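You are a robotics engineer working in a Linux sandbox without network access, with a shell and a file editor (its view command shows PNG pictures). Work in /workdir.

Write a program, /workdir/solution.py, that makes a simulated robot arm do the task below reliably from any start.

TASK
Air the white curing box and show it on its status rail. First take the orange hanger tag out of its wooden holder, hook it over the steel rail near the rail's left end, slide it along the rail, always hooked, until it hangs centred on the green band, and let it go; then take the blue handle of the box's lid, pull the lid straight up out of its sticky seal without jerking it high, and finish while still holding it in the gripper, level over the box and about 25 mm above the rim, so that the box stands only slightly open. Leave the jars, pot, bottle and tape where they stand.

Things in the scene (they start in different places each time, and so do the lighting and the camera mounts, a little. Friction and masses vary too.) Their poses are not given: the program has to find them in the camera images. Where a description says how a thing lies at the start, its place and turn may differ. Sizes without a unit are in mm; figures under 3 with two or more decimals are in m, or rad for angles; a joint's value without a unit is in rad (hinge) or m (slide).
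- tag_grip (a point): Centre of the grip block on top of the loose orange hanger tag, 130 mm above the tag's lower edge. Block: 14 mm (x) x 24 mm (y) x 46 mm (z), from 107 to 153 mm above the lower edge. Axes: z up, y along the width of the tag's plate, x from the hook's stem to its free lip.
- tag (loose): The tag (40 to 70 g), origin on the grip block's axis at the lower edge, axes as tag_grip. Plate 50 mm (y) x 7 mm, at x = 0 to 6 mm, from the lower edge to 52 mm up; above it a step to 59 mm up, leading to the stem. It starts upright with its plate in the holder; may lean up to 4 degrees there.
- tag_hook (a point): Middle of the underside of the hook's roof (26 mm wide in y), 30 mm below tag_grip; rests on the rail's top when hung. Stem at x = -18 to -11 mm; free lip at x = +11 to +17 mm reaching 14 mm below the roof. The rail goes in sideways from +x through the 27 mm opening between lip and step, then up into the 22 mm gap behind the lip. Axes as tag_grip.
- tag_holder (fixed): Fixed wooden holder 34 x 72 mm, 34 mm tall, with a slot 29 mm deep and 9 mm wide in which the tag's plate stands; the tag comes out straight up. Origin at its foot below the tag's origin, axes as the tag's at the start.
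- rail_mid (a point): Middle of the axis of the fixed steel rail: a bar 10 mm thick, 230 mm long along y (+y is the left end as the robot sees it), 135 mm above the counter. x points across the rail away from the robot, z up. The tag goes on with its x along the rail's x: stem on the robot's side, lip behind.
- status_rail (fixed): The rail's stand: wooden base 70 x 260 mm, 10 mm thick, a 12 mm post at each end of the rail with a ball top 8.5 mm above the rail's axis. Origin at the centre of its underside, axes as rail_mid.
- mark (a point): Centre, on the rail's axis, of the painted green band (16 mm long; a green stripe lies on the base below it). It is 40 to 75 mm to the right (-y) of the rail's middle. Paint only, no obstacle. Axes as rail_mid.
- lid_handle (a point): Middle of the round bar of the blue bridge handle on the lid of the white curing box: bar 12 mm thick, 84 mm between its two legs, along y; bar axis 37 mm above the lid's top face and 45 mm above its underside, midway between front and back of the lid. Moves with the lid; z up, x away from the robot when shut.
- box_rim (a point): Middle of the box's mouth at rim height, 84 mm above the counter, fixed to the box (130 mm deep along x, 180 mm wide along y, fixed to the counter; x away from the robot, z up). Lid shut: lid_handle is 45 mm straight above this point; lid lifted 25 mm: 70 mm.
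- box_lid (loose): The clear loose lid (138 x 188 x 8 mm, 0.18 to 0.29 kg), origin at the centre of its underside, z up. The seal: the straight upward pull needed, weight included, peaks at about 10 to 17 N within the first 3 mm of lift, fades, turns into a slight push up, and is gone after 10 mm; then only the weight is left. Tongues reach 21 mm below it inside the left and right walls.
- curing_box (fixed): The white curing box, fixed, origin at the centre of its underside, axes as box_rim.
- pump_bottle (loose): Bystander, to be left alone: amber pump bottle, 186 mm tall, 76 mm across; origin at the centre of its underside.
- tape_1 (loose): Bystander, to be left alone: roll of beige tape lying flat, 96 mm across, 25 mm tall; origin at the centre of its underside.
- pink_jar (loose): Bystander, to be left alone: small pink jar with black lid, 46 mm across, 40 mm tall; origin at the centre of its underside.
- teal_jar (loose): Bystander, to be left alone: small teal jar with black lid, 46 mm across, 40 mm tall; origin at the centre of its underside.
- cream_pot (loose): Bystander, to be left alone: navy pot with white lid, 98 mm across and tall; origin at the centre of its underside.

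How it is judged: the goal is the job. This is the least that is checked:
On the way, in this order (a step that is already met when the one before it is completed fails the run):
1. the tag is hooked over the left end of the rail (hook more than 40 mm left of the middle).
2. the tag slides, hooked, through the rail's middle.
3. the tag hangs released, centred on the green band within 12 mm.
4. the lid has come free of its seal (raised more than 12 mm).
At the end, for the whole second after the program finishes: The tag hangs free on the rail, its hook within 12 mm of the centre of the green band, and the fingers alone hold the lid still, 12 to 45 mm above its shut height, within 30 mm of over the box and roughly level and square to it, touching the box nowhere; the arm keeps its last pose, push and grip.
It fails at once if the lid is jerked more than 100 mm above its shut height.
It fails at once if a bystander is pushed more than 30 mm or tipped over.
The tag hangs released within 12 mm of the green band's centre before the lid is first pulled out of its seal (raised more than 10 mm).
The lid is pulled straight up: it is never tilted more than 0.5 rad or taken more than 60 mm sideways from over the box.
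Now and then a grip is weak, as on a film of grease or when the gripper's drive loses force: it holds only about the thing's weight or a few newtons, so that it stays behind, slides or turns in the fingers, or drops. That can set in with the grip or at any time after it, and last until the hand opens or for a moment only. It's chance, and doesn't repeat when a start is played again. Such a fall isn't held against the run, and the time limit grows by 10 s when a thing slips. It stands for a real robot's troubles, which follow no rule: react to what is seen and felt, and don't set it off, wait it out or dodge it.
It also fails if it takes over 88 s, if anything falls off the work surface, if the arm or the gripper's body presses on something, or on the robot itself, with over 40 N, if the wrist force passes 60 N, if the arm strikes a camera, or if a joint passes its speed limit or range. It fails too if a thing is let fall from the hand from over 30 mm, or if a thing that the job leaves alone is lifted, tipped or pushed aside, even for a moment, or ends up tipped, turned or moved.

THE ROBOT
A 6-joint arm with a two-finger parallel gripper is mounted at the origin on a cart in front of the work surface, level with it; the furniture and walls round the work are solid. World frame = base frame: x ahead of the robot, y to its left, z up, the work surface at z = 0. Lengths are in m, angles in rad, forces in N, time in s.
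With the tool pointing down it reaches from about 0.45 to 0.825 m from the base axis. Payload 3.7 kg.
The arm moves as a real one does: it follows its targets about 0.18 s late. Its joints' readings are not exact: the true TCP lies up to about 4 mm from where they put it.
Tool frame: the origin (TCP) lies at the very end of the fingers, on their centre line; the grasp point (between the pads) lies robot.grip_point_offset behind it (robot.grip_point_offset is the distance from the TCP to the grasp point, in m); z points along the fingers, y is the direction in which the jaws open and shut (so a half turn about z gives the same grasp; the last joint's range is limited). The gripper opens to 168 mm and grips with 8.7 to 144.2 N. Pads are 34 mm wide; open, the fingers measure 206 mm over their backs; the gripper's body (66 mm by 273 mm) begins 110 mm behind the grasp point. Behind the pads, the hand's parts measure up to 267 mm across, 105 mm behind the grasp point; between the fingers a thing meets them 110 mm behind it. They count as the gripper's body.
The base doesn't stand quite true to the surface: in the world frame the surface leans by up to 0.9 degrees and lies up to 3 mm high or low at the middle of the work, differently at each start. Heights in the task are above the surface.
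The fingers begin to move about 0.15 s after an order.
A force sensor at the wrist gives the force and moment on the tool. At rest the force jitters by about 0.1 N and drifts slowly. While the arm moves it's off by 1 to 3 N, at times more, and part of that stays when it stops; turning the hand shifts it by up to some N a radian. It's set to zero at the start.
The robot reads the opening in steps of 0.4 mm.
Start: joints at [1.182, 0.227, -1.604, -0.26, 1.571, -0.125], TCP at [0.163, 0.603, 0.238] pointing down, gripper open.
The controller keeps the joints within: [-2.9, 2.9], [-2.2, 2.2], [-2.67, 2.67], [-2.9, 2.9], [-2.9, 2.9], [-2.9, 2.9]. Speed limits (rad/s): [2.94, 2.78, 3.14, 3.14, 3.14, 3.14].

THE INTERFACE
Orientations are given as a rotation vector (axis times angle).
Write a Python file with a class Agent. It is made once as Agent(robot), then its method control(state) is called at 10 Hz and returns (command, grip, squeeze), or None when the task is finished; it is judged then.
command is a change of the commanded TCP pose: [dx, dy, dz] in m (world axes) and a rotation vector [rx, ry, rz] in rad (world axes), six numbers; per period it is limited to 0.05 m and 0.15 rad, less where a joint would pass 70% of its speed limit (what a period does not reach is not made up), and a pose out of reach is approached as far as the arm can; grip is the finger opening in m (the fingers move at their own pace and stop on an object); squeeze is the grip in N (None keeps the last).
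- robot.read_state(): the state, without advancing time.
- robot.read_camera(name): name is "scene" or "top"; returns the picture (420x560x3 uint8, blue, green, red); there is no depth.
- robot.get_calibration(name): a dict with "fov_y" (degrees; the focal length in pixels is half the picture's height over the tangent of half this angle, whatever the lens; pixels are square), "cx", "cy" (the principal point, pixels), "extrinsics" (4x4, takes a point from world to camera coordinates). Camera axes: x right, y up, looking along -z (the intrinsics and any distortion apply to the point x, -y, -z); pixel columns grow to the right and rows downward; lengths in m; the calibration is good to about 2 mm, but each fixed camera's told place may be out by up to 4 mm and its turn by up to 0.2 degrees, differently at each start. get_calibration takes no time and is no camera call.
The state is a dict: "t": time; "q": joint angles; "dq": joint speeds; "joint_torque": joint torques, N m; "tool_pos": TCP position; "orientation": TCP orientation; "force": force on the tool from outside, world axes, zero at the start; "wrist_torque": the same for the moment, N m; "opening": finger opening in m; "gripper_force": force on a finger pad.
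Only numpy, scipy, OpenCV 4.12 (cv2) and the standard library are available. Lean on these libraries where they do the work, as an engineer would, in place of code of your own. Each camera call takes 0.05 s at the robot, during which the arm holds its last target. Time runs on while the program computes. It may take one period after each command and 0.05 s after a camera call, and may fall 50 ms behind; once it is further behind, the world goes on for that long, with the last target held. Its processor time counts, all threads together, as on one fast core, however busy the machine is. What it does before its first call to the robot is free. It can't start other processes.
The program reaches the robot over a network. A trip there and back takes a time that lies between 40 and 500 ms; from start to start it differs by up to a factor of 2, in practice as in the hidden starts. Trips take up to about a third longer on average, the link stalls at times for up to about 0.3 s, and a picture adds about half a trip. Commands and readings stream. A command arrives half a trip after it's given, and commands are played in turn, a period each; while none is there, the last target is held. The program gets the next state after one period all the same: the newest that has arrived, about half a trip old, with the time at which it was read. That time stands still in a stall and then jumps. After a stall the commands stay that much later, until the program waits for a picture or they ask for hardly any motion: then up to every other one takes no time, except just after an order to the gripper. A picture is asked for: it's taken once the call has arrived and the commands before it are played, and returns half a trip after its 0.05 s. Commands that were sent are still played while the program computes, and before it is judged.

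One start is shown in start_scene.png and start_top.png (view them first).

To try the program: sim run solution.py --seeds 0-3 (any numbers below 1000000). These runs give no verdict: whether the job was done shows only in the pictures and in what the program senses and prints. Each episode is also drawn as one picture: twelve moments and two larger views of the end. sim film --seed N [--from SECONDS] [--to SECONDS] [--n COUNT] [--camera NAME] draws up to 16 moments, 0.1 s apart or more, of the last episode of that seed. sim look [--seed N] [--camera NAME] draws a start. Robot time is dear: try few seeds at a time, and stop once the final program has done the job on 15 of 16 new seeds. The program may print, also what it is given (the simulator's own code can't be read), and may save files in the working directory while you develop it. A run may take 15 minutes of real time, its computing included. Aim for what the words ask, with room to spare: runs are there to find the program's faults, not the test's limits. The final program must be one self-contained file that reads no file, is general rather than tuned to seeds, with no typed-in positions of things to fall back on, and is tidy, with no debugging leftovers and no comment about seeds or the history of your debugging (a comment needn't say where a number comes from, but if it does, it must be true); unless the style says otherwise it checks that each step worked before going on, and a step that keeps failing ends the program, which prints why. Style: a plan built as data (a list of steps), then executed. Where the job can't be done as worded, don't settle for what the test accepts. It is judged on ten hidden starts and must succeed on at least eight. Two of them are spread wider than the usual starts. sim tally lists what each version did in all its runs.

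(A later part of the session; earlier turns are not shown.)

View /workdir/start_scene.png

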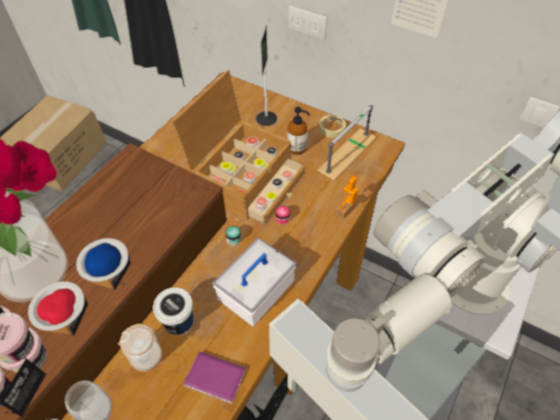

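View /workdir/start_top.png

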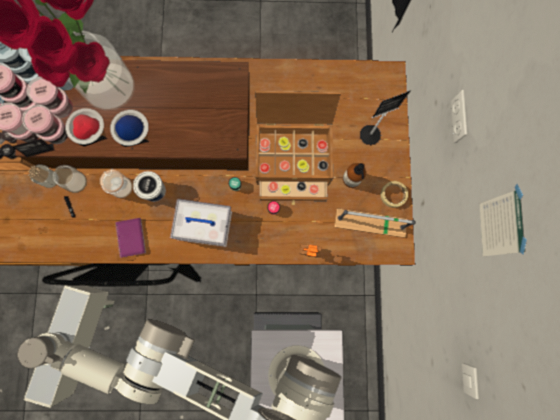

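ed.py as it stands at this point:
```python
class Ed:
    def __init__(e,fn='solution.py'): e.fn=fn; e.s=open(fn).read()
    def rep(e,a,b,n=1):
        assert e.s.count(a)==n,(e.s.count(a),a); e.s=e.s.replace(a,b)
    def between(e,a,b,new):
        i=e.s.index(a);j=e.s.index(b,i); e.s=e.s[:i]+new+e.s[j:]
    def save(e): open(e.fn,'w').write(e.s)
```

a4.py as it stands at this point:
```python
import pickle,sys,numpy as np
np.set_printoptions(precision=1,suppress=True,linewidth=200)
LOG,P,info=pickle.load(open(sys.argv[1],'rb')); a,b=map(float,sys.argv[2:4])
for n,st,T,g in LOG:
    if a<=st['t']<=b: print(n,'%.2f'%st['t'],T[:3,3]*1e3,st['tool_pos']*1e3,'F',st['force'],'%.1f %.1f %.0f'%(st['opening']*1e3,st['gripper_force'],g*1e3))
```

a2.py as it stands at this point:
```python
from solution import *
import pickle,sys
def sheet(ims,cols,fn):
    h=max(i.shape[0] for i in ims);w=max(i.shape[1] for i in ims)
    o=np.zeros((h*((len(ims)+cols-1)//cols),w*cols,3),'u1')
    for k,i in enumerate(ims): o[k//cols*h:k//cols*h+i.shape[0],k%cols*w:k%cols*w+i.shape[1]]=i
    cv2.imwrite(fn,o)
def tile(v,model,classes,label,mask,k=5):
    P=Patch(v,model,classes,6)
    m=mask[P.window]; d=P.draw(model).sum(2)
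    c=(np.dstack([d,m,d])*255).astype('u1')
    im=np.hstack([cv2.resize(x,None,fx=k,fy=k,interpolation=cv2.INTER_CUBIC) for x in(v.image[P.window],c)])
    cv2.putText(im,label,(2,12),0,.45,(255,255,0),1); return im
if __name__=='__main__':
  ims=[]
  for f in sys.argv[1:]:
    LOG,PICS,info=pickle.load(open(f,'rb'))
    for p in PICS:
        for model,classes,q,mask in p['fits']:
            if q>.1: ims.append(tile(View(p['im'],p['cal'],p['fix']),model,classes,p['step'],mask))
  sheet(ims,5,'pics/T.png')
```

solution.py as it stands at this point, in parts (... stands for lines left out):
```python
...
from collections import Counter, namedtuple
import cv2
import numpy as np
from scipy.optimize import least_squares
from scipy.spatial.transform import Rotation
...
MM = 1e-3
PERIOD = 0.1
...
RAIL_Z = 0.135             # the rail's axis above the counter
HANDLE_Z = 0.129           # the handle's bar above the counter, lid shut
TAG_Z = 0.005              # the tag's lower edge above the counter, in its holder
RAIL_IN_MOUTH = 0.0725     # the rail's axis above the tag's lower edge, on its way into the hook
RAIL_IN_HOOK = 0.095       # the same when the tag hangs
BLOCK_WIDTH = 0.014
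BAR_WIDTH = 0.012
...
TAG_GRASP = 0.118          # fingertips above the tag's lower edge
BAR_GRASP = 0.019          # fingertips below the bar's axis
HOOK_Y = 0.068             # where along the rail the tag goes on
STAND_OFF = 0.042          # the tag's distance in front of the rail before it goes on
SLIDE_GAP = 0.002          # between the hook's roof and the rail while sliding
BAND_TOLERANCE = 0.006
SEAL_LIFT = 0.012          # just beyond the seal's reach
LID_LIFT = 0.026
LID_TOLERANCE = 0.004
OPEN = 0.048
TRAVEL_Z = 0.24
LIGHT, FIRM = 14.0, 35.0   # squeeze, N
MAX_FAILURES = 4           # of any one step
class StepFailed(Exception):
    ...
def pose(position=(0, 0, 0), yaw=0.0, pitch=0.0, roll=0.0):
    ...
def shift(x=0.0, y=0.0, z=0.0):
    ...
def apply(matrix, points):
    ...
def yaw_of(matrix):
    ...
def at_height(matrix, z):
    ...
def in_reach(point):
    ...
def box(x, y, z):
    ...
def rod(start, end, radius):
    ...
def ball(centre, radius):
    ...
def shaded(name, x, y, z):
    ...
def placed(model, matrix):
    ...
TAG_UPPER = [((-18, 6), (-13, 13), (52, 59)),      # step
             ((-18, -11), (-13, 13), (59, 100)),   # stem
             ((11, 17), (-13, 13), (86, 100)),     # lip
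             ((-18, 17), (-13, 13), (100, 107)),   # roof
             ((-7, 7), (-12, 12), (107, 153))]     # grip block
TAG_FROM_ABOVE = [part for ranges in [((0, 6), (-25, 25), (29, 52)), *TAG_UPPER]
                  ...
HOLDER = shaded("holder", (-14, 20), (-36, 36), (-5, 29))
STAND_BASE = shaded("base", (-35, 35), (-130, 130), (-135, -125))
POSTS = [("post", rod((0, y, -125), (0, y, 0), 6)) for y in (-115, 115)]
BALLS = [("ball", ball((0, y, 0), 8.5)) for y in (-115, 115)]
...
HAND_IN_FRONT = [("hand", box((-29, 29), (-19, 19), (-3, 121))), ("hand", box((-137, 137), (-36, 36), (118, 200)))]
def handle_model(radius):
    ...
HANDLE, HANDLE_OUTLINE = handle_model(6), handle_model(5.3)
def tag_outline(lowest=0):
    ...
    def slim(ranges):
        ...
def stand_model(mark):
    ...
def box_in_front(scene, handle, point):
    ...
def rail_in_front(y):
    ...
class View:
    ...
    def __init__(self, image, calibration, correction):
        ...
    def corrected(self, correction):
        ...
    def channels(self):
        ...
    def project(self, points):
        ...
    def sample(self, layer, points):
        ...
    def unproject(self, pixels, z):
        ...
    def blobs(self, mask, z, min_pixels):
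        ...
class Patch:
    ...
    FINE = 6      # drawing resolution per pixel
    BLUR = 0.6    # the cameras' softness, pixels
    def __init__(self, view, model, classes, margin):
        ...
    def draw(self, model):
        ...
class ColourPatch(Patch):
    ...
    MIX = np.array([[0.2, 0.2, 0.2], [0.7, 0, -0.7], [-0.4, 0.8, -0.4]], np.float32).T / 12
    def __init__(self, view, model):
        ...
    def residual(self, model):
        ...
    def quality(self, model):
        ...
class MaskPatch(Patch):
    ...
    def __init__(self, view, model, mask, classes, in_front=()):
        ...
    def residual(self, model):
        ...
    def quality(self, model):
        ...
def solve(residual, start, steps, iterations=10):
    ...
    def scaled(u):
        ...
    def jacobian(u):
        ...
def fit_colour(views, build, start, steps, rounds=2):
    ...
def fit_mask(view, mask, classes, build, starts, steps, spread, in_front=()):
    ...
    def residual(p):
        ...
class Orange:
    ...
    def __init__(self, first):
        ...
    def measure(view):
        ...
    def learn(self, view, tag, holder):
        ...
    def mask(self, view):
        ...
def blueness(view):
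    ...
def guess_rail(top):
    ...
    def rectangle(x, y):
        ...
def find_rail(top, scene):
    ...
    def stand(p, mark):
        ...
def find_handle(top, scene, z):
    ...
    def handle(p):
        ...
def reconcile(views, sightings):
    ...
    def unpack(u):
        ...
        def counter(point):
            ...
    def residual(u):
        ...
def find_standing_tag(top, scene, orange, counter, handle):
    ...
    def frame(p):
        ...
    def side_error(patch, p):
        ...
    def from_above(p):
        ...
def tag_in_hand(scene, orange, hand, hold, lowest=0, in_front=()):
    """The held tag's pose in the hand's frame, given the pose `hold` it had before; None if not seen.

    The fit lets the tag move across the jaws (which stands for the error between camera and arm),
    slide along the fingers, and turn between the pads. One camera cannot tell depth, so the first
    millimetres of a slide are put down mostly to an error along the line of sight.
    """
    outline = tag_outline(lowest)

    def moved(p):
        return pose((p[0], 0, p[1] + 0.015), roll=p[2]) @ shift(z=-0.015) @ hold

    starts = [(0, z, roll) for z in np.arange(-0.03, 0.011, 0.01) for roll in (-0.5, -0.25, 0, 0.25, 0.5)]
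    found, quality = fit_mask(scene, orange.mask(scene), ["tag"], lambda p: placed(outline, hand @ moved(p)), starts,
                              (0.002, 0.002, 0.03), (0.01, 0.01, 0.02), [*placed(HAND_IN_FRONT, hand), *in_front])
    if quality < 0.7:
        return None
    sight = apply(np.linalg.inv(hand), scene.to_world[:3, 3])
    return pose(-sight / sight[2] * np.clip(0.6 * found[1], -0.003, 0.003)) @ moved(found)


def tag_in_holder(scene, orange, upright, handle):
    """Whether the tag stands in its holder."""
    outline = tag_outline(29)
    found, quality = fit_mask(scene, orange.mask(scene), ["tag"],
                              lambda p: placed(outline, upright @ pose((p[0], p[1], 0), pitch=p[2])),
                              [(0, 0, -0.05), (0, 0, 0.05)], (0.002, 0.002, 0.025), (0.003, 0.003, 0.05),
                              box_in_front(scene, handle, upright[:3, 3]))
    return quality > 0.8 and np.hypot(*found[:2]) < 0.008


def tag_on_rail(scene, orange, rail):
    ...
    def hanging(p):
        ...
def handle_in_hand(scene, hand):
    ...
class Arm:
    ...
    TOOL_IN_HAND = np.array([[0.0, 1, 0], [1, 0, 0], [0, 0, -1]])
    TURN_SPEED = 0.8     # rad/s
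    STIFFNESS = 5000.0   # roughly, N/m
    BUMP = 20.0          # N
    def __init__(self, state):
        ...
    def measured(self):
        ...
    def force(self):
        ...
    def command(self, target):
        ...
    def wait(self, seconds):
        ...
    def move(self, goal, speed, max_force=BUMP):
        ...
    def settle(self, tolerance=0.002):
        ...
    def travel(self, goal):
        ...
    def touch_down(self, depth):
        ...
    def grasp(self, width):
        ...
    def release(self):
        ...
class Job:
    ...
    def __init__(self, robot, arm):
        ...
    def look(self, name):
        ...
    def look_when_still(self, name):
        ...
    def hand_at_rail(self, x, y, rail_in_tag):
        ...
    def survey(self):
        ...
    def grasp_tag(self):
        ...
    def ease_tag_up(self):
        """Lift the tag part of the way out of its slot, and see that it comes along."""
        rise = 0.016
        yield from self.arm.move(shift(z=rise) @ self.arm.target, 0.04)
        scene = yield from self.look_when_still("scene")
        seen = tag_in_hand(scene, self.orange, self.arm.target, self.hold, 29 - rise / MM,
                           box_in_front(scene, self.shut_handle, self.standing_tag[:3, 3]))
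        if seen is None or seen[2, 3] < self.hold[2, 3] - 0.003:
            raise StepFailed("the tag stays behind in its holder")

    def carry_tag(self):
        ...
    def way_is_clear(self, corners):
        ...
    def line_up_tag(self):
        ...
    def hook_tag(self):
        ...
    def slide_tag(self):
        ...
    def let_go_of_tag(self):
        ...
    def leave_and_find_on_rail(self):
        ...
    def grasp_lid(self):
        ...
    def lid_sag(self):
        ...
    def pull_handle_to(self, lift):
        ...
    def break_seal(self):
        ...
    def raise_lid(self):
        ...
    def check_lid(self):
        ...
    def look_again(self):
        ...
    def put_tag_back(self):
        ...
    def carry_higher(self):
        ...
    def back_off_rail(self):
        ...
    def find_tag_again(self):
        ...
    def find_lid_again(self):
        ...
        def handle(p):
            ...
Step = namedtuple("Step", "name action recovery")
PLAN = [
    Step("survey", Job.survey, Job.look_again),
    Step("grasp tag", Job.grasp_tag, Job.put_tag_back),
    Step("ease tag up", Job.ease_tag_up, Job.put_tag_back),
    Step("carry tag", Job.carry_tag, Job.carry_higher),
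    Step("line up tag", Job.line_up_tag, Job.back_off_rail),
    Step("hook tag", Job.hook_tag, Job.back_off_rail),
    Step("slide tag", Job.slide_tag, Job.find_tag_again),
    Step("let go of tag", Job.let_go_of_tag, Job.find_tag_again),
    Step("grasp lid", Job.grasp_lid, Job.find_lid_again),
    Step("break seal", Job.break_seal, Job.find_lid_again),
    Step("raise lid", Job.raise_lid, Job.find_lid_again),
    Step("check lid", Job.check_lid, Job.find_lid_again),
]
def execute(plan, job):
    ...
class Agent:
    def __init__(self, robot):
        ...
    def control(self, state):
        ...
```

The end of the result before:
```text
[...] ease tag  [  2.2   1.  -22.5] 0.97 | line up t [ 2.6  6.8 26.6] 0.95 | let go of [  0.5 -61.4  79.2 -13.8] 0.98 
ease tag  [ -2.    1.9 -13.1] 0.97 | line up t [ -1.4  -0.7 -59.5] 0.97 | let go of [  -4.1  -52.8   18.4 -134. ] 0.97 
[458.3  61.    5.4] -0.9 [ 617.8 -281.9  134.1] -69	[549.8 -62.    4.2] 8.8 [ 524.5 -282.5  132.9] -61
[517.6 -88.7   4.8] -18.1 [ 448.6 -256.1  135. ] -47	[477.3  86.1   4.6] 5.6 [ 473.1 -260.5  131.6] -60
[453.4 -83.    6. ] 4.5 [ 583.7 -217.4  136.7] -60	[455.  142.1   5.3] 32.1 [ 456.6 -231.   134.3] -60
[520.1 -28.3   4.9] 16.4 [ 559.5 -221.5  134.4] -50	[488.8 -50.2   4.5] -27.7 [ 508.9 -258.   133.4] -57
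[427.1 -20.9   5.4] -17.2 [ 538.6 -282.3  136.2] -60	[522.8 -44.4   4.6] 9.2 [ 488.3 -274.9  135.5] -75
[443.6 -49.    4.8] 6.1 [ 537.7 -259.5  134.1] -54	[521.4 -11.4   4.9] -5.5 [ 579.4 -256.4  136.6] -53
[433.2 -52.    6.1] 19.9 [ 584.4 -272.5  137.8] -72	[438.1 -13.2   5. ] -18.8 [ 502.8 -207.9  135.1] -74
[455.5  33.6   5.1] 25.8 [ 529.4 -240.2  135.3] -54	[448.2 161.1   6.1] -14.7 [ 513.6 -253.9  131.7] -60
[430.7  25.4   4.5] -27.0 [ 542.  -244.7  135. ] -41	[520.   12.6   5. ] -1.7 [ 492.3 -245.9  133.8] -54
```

```bash
cd /workdir; python3 - <<'E'
from ed import *
e=Ed()
e.between("    slide along the fingers, and turn",'    """\n    outline',"""    slide along the fingers, and turn between the pads. The outline tends to fit a few millimetres
    high, so a small rise is discounted.
""")
e.between("    if quality < 0.7:\n        return None\n    sight","\n\ndef tag_in_holder","""    found[1] -= np.clip(found[1], 0, 0.005)
    return moved(found) if quality > 0.7 else None
""")
e.rep("self.hold[2, 3] - 0.003","self.hold[2, 3] - 0.005")
e.save()
E
cat > inj1.py <<'E'
# fault injection: hand opens early in the slide (tag left on the rail); hand opens with the lid just above the rim
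S=dict(n=0,m=0)
def alter(s,st,r):
    if CUR[0]=='slide tag':
        S['n']+=1
        if 20<S['n']<26: return r[0],0.03,r[2]
        if S['n']==26: s.arm.held_width=0.1
    if CUR[0]=='check lid':
        S['m']+=1
        if S['m']<9: return r[0],0.02,r[2]
    return r
E
cat > inj2.py <<'E'
# fault injection: tag grasped 14 mm too high (as if slid); band aimed 9 mm off once
_gt=Arm.grasp; S=dict(n=0,m=0)
def g(s,w):
    S['n']+=1
    if S['n']==1: yield from s.move(shift(z=.014)@s.target@pose(roll=.15),.03)
    yield from _gt(s,w)
Arm.grasp=g
PLAN[2]=Step(PLAN[2].name,lambda j:j.arm.wait(.1),PLAN[2].recovery)
_s=PLAN[6].action
def sl(j):
    S['m']+=1
    if S['m']==1: j.tag_y-=.011
    yield from _s(j)
PLAN[6]=Step(PLAN[6].name,sl,PLAN[6].recovery)
E
mv data/r*.pkl old; cat solution.py devtail.py inj1.py > dev1.py;cat solution.py devtail.py inj2.py > dev2.py; sim run dev1.py --seeds 12-13;  sim run dev2.py --seeds 14-15
```

```text
seed 12: ran (93.27 s, 5.85 s of it while the program computed)
  peaks (forces smoothed over 0.04 s; joint_speed as a share of its limit): {'wrist_N': 14.32, 'joint_speed': 0.47}
  printed:
      [0.0] survey Fmax 0.0
      [0.0] grasp tag Fmax 3.7
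    8.0 s, grasp tag: the fingers shut to 14 mm with 4 N
      [8.0] RECOVER grasp tag Fmax 1.5 fit[ -1.2 -86.2 579.8  42. ] q0.00 fit[  1.5  -0.4 -70.9] q0.97
      [10.4] grasp tag Fmax 3.6
      [14.6] ease tag up Fmax 3.8 fit[ 1.7  1.2 -1.7] q0.95
      [15.5] carry tag Fmax 3.5
      [17.9] line up tag Fmax 1.3 fit[  2.9  -2.5 -46. ] q0.97
      [18.9] hook tag Fmax 2.9 touch True 6.6
      [24.3] slide tag Fmax 5.9
    26.9 s, slide tag: it slipped out of the fingers
      [26.9] RECOVER slide tag Fmax 2.1 fit[  -3.7    5.1   22.4 -132.7] q0.98
      [32.6] slide tag Fmax 2.2 touch True 1.5
      [36.6] let go of tag Fmax 8.6 fit[  0.  -74.4  -5.8 -17.2] q0.97
      [38.8] grasp lid Fmax 3.1 fit[ 1.5 -0.3] q0.98
      [45.3] break seal Fmax 12.3 fit[1.1 0.2] q0.98
      [47.3] raise lid Fmax 2.3
      [49.3] check lid Fmax 2.1 fit[  1.5 -26.2] q0.98
    49.7 s, check lid: the handle has slid 26 mm in the fingers
      [49.7] RECOVER check lid Fmax 3.2
      [53.4] grasp lid Fmax 5.3 fit[ 2.  -0.8] q0.98
      [60.8] break seal Fmax 3.5 fit[  2.3 -13.2] q0.98
    62.9 s, break seal: the handle has slid 12 mm in the fingers
      [62.9] RECOVER break seal Fmax 4.1
      [66.6] grasp lid Fmax 4.1 fit[ 2.7 -1.5] q0.97
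      [72.3] break seal Fmax 14.4 fit[ 2.3 -1.1] q0.97
      [74.4] raise lid Fmax 2.9
      [76.4] check lid Fmax 2.2 fit[ -1.2 -13.2] q0.97
    76.8 s, check lid: the handle has slid 12 mm in the fingers
      [76.8] RECOVER check lid Fmax 5.3
      [80.5] grasp lid Fmax 3.9 fit[1.5 0.5] q0.97
    data/r217859_1873.pkl mark -72.1 rail [ 584.4 -272.5  137.7] tag [433.2 -52.    6.1] 20 q3 -2.41 Fz -11.3
      [85.8] break seal Fmax 12.4 fit[1.5 0.3] q0.98
    data/r217861_1873.pkl mark -72.1 rail [ 584.4 -272.5  137.7] tag [433.2 -52.    6.1] 20 q3 -2.41 Fz -2.4
    data/r217863_1873.pkl mark -72.1 rail [ 584.4 -272.5  137.7] tag [433.2 -52.    6.1] 20 q3 -2.41 Fz -2.0
      [87.8] raise lid Fmax 2.6
    data/r217865_1873.pkl mark -72.1 rail [ 584.4 -272.5  137.7] tag [433.2 -52.    6.1] 20 q3 -2.41 Fz -2.2
      [89.8] check lid Fmax 2.5 fit[1.6 0. ] q0.98 fit[0.9 0.6] q0.98
    Done: the tag hangs on the green band and the lid is held ajar.
    data/r217867_1873.pkl mark -72.1 rail [ 584.4 -272.5  137.7] tag [433.2 -52.    6.1] 20 q3 -2.41 Fz -2.1
seed 13: ran (73.52 s, 5.12 s of it while the program computed)
  peaks (forces smoothed over 0.04 s; joint_speed as a share of its limit): {'wrist_N': 21.19, 'joint_speed': 0.34}
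  printed:
      [0.0] survey Fmax 0.0
      [0.0] grasp tag Fmax 3.8
      [8.3] ease tag up Fmax 3.4 fit[-0.6  3.8  8.4] q0.95
      [9.1] carry tag Fmax 2.5
      [11.1] line up tag Fmax 1.6 fit[0.9 6.2 2.3] q0.96
      [12.0] hook tag Fmax 3.2 touch True 5.5
      [17.0] slide tag Fmax 8.9
    19.6 s, slide tag: it slipped out of the fingers
      [19.6] RECOVER slide tag Fmax 2.0 fit[ 0.9  2.1 70.9  7.6] q0.98
      [25.9] slide tag Fmax 4.7 touch True 1.8
      [30.0] let go of tag Fmax 10.2 fit[  0.5 -74.   42.2  11.5] q0.97
      [32.3] grasp lid Fmax 3.7 fit[1.8 1.7] q0.98
      [38.2] break seal Fmax 12.4 fit[1.3 1.8] q0.98
      [40.2] raise lid Fmax 2.9
      [42.3] check lid Fmax 2.7 fit[  1.  -23.6] q0.98
    42.7 s, check lid: the handle has slid 25 mm in the fingers
      [42.7] RECOVER check lid Fmax 3.2
      [46.2] grasp lid Fmax 3.5 fit[2.1 1.2] q0.98
      [51.5] break seal Fmax 13.1 fit[2.1 0.9] q0.98
      [53.5] raise lid Fmax 3.1
      [55.5] check lid Fmax 2.9 fit[  2.7 -25.1] q0.98
    55.9 s, check lid: the handle has slid 26 mm in the fingers
      [55.9] RECOVER check lid Fmax 3.5
      [59.5] grasp lid Fmax 29.8 fit[1.4 1.5] q0.98
      [66.1] break seal Fmax 12.4 fit[1.4 2.1] q0.98
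      [68.1] raise lid Fmax 2.7
      [70.0] check lid Fmax 2.8 fit[1.5 1.6] q0.98 fit[1.6 1.9] q0.98
    Done: the tag hangs on the green band and the lid is held ajar.
    data/r217842_1872.pkl mark -73.4 rail [ 502.7 -208.   135.2] tag [438.2 -13.3   5. ] -19 q3 -2.40 Fz -2.2
seed 12 drawn, picture: /workdir/pics/film_33_12.png
seed 13 drawn, picture: /workdir/pics/film_33_13.png
2 run
seed 14: ran (48.12 s, 3.32 s of it while the program computed)
  peaks (forces smoothed over 0.04 s; joint_speed as a share of its limit): {'wrist_N': 13.2, 'joint_speed': 0.47}
  printed:
      [0.0] survey Fmax 0.0
      [0.0] grasp tag Fmax 3.6
      [8.3] carry tag Fmax 2.9
      [10.4] line up tag Fmax 2.2 fit[   1.9  -16.9 -161.6] q0.98 fit[ -0.5  -4.  -11.4] q0.97
      [12.6] hook tag Fmax 4.4 touch True 4.6
      [17.5] slide tag Fmax 9.4 touch True 1.2
      [22.4] let go of tag Fmax 7.0 fit[  0.9 -42.9  65.4  20.7] q0.96
    24.4 s, let go of tag: the tag hangs +11 mm from the band
      [24.4] RECOVER let go of tag Fmax 2.2 fit[  0.8 -42.4  50.2  24.5] q0.96
      [29.1] slide tag Fmax 2.3 touch True 1.1
      [31.6] let go of tag Fmax 7.9 fit[  1.3 -54.8  23.8  50.2] q0.98
      [33.9] grasp lid Fmax 3.8 fit[1.4 2.6] q0.83
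      [40.3] break seal Fmax 13.0 fit[1.2 2.5] q0.84
      [42.5] raise lid Fmax 3.7
      [44.5] check lid Fmax 3.5 fit[1.4 2.5] q0.90 fit[1.5 2.3] q0.91
    Done: the tag hangs on the green band and the lid is held ajar.
    data/r217944_1916.pkl mark -53.6 rail [ 529.4 -240.2  135.3] tag [455.7  33.6   5.1] 26 q3 -2.35 Fz -3.5
seed 15: ran (50.78 s, 4.17 s of it while the program computed)
  peaks (forces smoothed over 0.04 s; joint_speed as a share of its limit): {'wrist_N': 13.44, 'joint_speed': 0.31}
  printed:
      [0.0] survey Fmax 0.0
      [0.0] grasp tag Fmax 3.8
      [8.2] carry tag Fmax 2.9
      [10.9] line up tag Fmax 2.1 fit[  -1.9  -13.3 -145.1] q0.94 fit[ -0.2  -3.8 -11.2] q0.95
      [13.1] hook tag Fmax 3.3 touch True 5.4
      [18.1] slide tag Fmax 9.2 touch True 3.3
      [23.8] let go of tag Fmax 9.1 fit[  0.2 -47.  116.6  -4.1] q0.97
    25.9 s, let go of tag: the tag hangs +13 mm from the band
      [25.9] RECOVER let go of tag Fmax 2.3 fit[  0.2 -47.1 106.2  -2.4] q0.97
      [31.1] slide tag Fmax 3.5 touch True 1.7
      [33.8] let go of tag Fmax 9.7 fit[ -0.4 -61.   35.4   5.3] q0.97
      [36.1] grasp lid Fmax 3.3 fit[-2.   3.5] q0.98
      [42.7] break seal Fmax 14.0 fit[-2.2  3.1] q0.98
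      [44.9] raise lid Fmax 3.2
      [47.0] check lid Fmax 3.0 fit[-1.9  2.4] q0.98 fit[-2.1  3.4] q0.98
    Done: the tag hangs on the green band and the lid is held ajar.
    data/r217954_1917.pkl mark -60.2 rail [ 513.6 -253.8  131.7] tag [448.1 161.2   6.1] -14 q3 -2.37 Fz -2.8
seed 14 drawn, picture: /workdir/pics/film_35_14.png
seed 15 drawn, picture: /workdir/pics/film_35_15.png
2 run
```

```bash
cd /workdir; python3 a4.py data/r217842_1872.pkl 62.4 66.2 ; python3 a4.py data/r217944_1916.pkl 9.8 13.2; python3 a4.py data/r217944_1916.pkl 17 17.8; python3 a2.py data/r217944_1916.pkl data/r217842_1872.pkl
```

View /workdir/pics/T.png

```text
grasp lid 62.49 [539.1 270.  147.4] [539.3 269.9 191.2] F [-0.   0.9 -0.2] 47.9 0.0 48
grasp lid 62.59 [539.1 270.  137.4] [539.3 269.9 180.1] F [0.2 0.7 0.2] 47.9 0.0 48
grasp lid 62.69 [539.1 270.  128.5] [539.3 269.9 168.7] F [ 0.4 -0.6  0.9] 47.9 0.0 48
grasp lid 62.79 [539.1 270.  121.1] [539.2 269.9 157.6] F [ 0.2  0.6 -0.4] 47.9 0.0 48
grasp lid 62.89 [539.1 270.  115.4] [539.1 269.8 146.9] F [0.8 0.8 0.9] 47.9 0.0 48
grasp lid 62.98 [539.1 270.  111.7] [539.  269.8 137.8] F [-0.1  0.   0.1] 47.9 0.0 48
grasp lid 63.09 [539.1 270.  110.4] [539.  269.8 128.4] F [-0.2 -0.5 -0.4] 47.9 0.0 48
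grasp lid 63.19 [539.1 270.  110.4] [539.  270.  121.4] F [-0.  -0.2 -0.9] 47.9 0.0 48
grasp lid 63.29 [539.1 270.  110.4] [539.  270.  116.1] F [ 0.1  0.1 -0.8] 47.9 0.0 48
grasp lid 63.39 [539.1 270.  110.4] [539.  270.1 112.8] F [ 0.4  0.1 -0.6] 47.9 0.0 48
grasp lid 63.48 [539.1 270.  110.4] [539.1 270.1 111.7] F [-0.1 -0.1 -0.3] 47.9 0.0 48
grasp lid 63.59 [539.1 270.  110.4] [539.3 270.2 111.6] F [ 0.4 -0.  -0.2] 47.9 0.0 48
grasp lid 63.69 [539.1 270.  110.4] [539.4 270.3 111.6] F [ 0.2 -0.2 -0.2] 47.9 0.0 48
grasp lid 63.79 [539.1 270.  110.4] [539.3 270.2 111.4] F [0.3 0.1 0. ] 47.9 0.0 0
grasp lid 63.89 [539.1 270.  110.4] [539.2 270.2 111.2] F [ 0.4  0.3 -0.1] 47.9 0.0 0
grasp lid 63.99 [539.1 270.  110.4] [539.2 270.2 111. ] F [ 0.3  0.3 -0.1] 47.9 0.0 0
grasp lid 64.09 [539.1 270.  110.4] [539.2 270.2 111. ] F [ 0.5 -0.1 -0. ] 46.8 0.0 0
grasp lid 64.19 [539.1 270.  110.4] [539.2 270.2 111. ] F [0.5 0.1 0.1] 34.8 0.0 0
grasp lid 64.29 [539.1 270.  110.4] [539.2 270.2 110.9] F [0.4 0.2 0.1] 19.4 0.0 0
grasp lid 64.37 [539.1 270.  110.4] [538.5 270.7 110.6] F [-23.1  -3.1  18.7] 11.6 15.3 0
grasp lid 64.37 [539.1 270.  110.4] [538.5 270.7 110.6] F [-23.1  -3.1  18.7] 11.6 15.3 0
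grasp lid 64.37 [537.6 270.2 110.4] [538.5 270.7 110.6] F [-23.1  -3.1  18.7] 11.6 15.3 0
grasp lid 64.69 [536.1 270.4 110.4] [538.4 270.8 110.6] F [-13.   -4.4  14. ] 11.6 14.0 0
grasp lid 64.79 [536.1 270.4 110.4] [538.4 270.8 110.6] F [-13.2  -4.3  14. ] 11.6 14.0 0
grasp lid 64.88 [536.1 270.4 110.4] [538.4 270.8 110.6] F [-12.6  -4.5  14.2] 11.6 14.0 0
grasp lid 64.99 [536.1 270.4 110.4] [538.3 270.7 110.6] F [ 2.3 -0.6  2.9] 11.6 14.0 0
grasp lid 65.09 [536.1 270.4 110.4] [537.4 270.7 110.6] F [ 1.9 -0.3  4.1] 11.6 14.0 0
grasp lid 65.19 [536.1 270.4 110.4] [536.4 270.8 110.7] F [ 1.5 -0.2  2.3] 11.6 14.0 0
grasp lid 65.29 [536.1 270.4 110.4] [536.1 270.8 110.7] F [1.2 0.2 2. ] 11.6 14.0 0
grasp lid 65.39 [536.1 270.4 110.4] [536.  270.8 110.7] F [1.  0.5 1.7] 11.6 14.0 0
grasp lid 65.49 [536.1 270.4 110.4] [536.  270.7 110.7] F [0.7 0.7 1.3] 11.6 14.0 0
grasp lid 65.59 [536.1 270.4 110.4] [536.  270.7 110.7] F [0.6 0.3 0.8] 11.6 14.0 0
grasp lid 65.69 [536.1 270.4 110.4] [536.  270.7 110.7] F [0.4 0.4 0.3] 11.6 14.0 0
grasp lid 65.79 [536.1 270.4 110.4] [536.  270.6 110.7] F [ 0.2  0.5 -0.2] 11.6 14.0 0
grasp lid 65.89 [536.1 270.4 110.4] [536.  270.6 110.7] F [ 0.   0.4 -1.1] 11.6 35.3 0
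grasp lid 65.99 [536.1 270.4 110.4] [536.  270.6 110.7] F [ 0.4  0.5 -1.1] 11.2 35.0 0
break seal 66.09 [536.1 270.4 110.6] [536.  270.6 110.7] F [ 0.2  0.7 -1.5] 11.2 35.0 0
carry tag 9.86 [ 480.1 -171.9  198.3] [469.6 -78.8 199.3] F [ 0.2  0.2 -2. ] 13.8 14.0 0
carry tag 9.96 [ 480.7 -176.8  198.3] [ 472.6 -106.1  199.2] F [-0.  -0.2 -1.6] 13.8 14.0 0
carry tag 10.06 [ 480.7 -176.8  193.8] [ 475.2 -131.1  198.9] F [ 0.1 -1.5 -1.2] 13.8 14.0 0
carry tag 10.15 [ 480.7 -176.8  185.3] [ 477.1 -150.2  198.6] F [ 0.5 -1.2 -0.9] 13.8 14.0 0
carry tag 10.27 [ 480.7 -176.8  180.8] [ 479.  -166.6  198.3] F [ 0.5 -0.3  0.1] 13.8 14.0 0
line up tag 10.37 [ 480.7 -176.8  180.8] [ 480.4 -173.   197.9] F [-0.8 -0.6 -1.9] 13.8 14.0 0
line up tag 10.46 [ 480.7 -176.8  180.8] [ 482.  -175.2  196. ] F [-0.2  0.1  0.4] 13.8 14.0 0
line up tag 10.56 [ 480.7 -176.8  180.8] [ 481.7 -175.3  189.4] F [-0.   0.6 -0.3] 13.8 14.0 0
line up tag 10.66 [ 480.7 -176.8  180.8] [ 480.8 -175.1  183.6] F [ 0.1  0.6 -2.1] 13.8 14.0 0
line up tag 10.76 [ 480.4 -176.9  183.4] [ 480.8 -175.5  181.9] F [ 0.   0.5 -1.6] 13.8 14.0 0
line up tag 11.27 [ 479.8 -177.   189.2] [ 481.  -176.3  182. ] F [ 0.   0.5 -0.9] 13.8 14.0 0
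line up tag 11.38 [ 479.1 -177.2  195. ] [ 481.  -176.4  182. ] F [ 0.2  0.7 -0.8] 13.8 14.0 0
line up tag 11.47 [ 478.8 -177.3  197.6] [ 480.2 -175.8  181.6] F [-0.2  1.  -1.8] 13.8 14.0 0
line up tag 11.57 [ 478.8 -177.3  197.6] [ 479.8 -174.9  183.8] F [ 0.7  1.  -1.4] 13.8 14.0 0
line up tag 11.67 [ 478.8 -177.3  197.6] [ 479.7 -175.8  188.7] F [ 0.1  0.6 -0.4] 13.8 14.0 0
line up tag 11.77 [ 478.8 -177.3  197.6] [ 479.4 -177.4  193.7] F [ 0.1 -1.1 -0.9] 13.8 35.0 0
line up tag 11.87 [ 478.8 -177.3  197.6] [ 479.  -178.7  196.7] F [-0.1  0.  -0.5] 13.8 35.0 0
line up tag 11.97 [ 479.1 -177.5  199.6] [ 478.6 -178.1  197.5] F [ 0.4 -0.1 -1.2] 13.8 35.0 0
line up tag 12.54 [ 479.4 -177.7  201.6] [ 479.1 -176.5  198.5] F [ 0.1  0.1 -1. ] 13.8 35.0 0
hook tag 12.63 [ 480.4 -177.6  201.6] [ 479.  -176.6  198.5] F [ 0.1  0.1 -0.8] 13.8 35.0 0
hook tag 12.73 [ 483.  -177.4  201.6] [ 479.  -176.6  198.9] F [ 0.2  1.  -1.3] 13.8 35.0 0
hook tag 12.83 [ 487.  -177.   201.6] [ 479.3 -176.9  200.5] F [ 0.2  0.5 -0.7] 13.8 35.0 0
hook tag 12.93 [ 491.9 -176.4  201.6] [ 479.9 -177.5  202. ] F [-0.5  0.4 -0.6] 13.8 35.0 0
hook tag 13.03 [ 497.4 -175.9  201.6] [ 480.9 -177.7  202.6] F [-0.7  0.4 -1. ] 13.8 35.0 0
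hook tag 13.13 [ 503.1 -175.3  201.6] [ 483.2 -177.7  202.7] F [-0.2  0.3 -0.8] 13.8 35.0 0
hook tag 17.04 [ 521.2 -173.5  179.1] [ 521.4 -173.   181.3] F [ 0.1  0.2 -0.5] 13.8 35.0 0
hook tag 17.13 [ 521.2 -173.5  178.8] [ 521.4 -173.   181. ] F [-0.1 -0.1 -0.6] 13.8 35.0 0
hook tag 17.24 [ 521.2 -173.5  178.5] [ 521.4 -173.   180.7] F [ 0.2  0.3 -0.7] 13.8 35.0 0
hook tag 17.33 [ 521.2 -173.5  178.2] [ 521.5 -173.   180.5] F [-0.3  0.9  1.4] 13.8 35.0 0
hook tag 17.43 [ 521.2 -173.5  180.4] [ 521.6 -173.1  180.4] F [-0.7  1.   4.2] 13.8 35.0 0
slide tag 17.53 [ 521.2 -173.5  181.4] [ 521.8 -173.2  180.4] F [-1.1  1.1  6.9] 13.8 35.0 0
slide tag 17.63 [ 521.2 -173.5  182.4] [ 522.  -173.3  180.4] F [-1.4  1.3  8.7] 13.8 35.0 0
slide tag 17.74 [ 521.2 -173.5  182.4] [ 522.  -173.3  180.4] F [-0.7  1.1  9.3] 13.8 35.0 0
```

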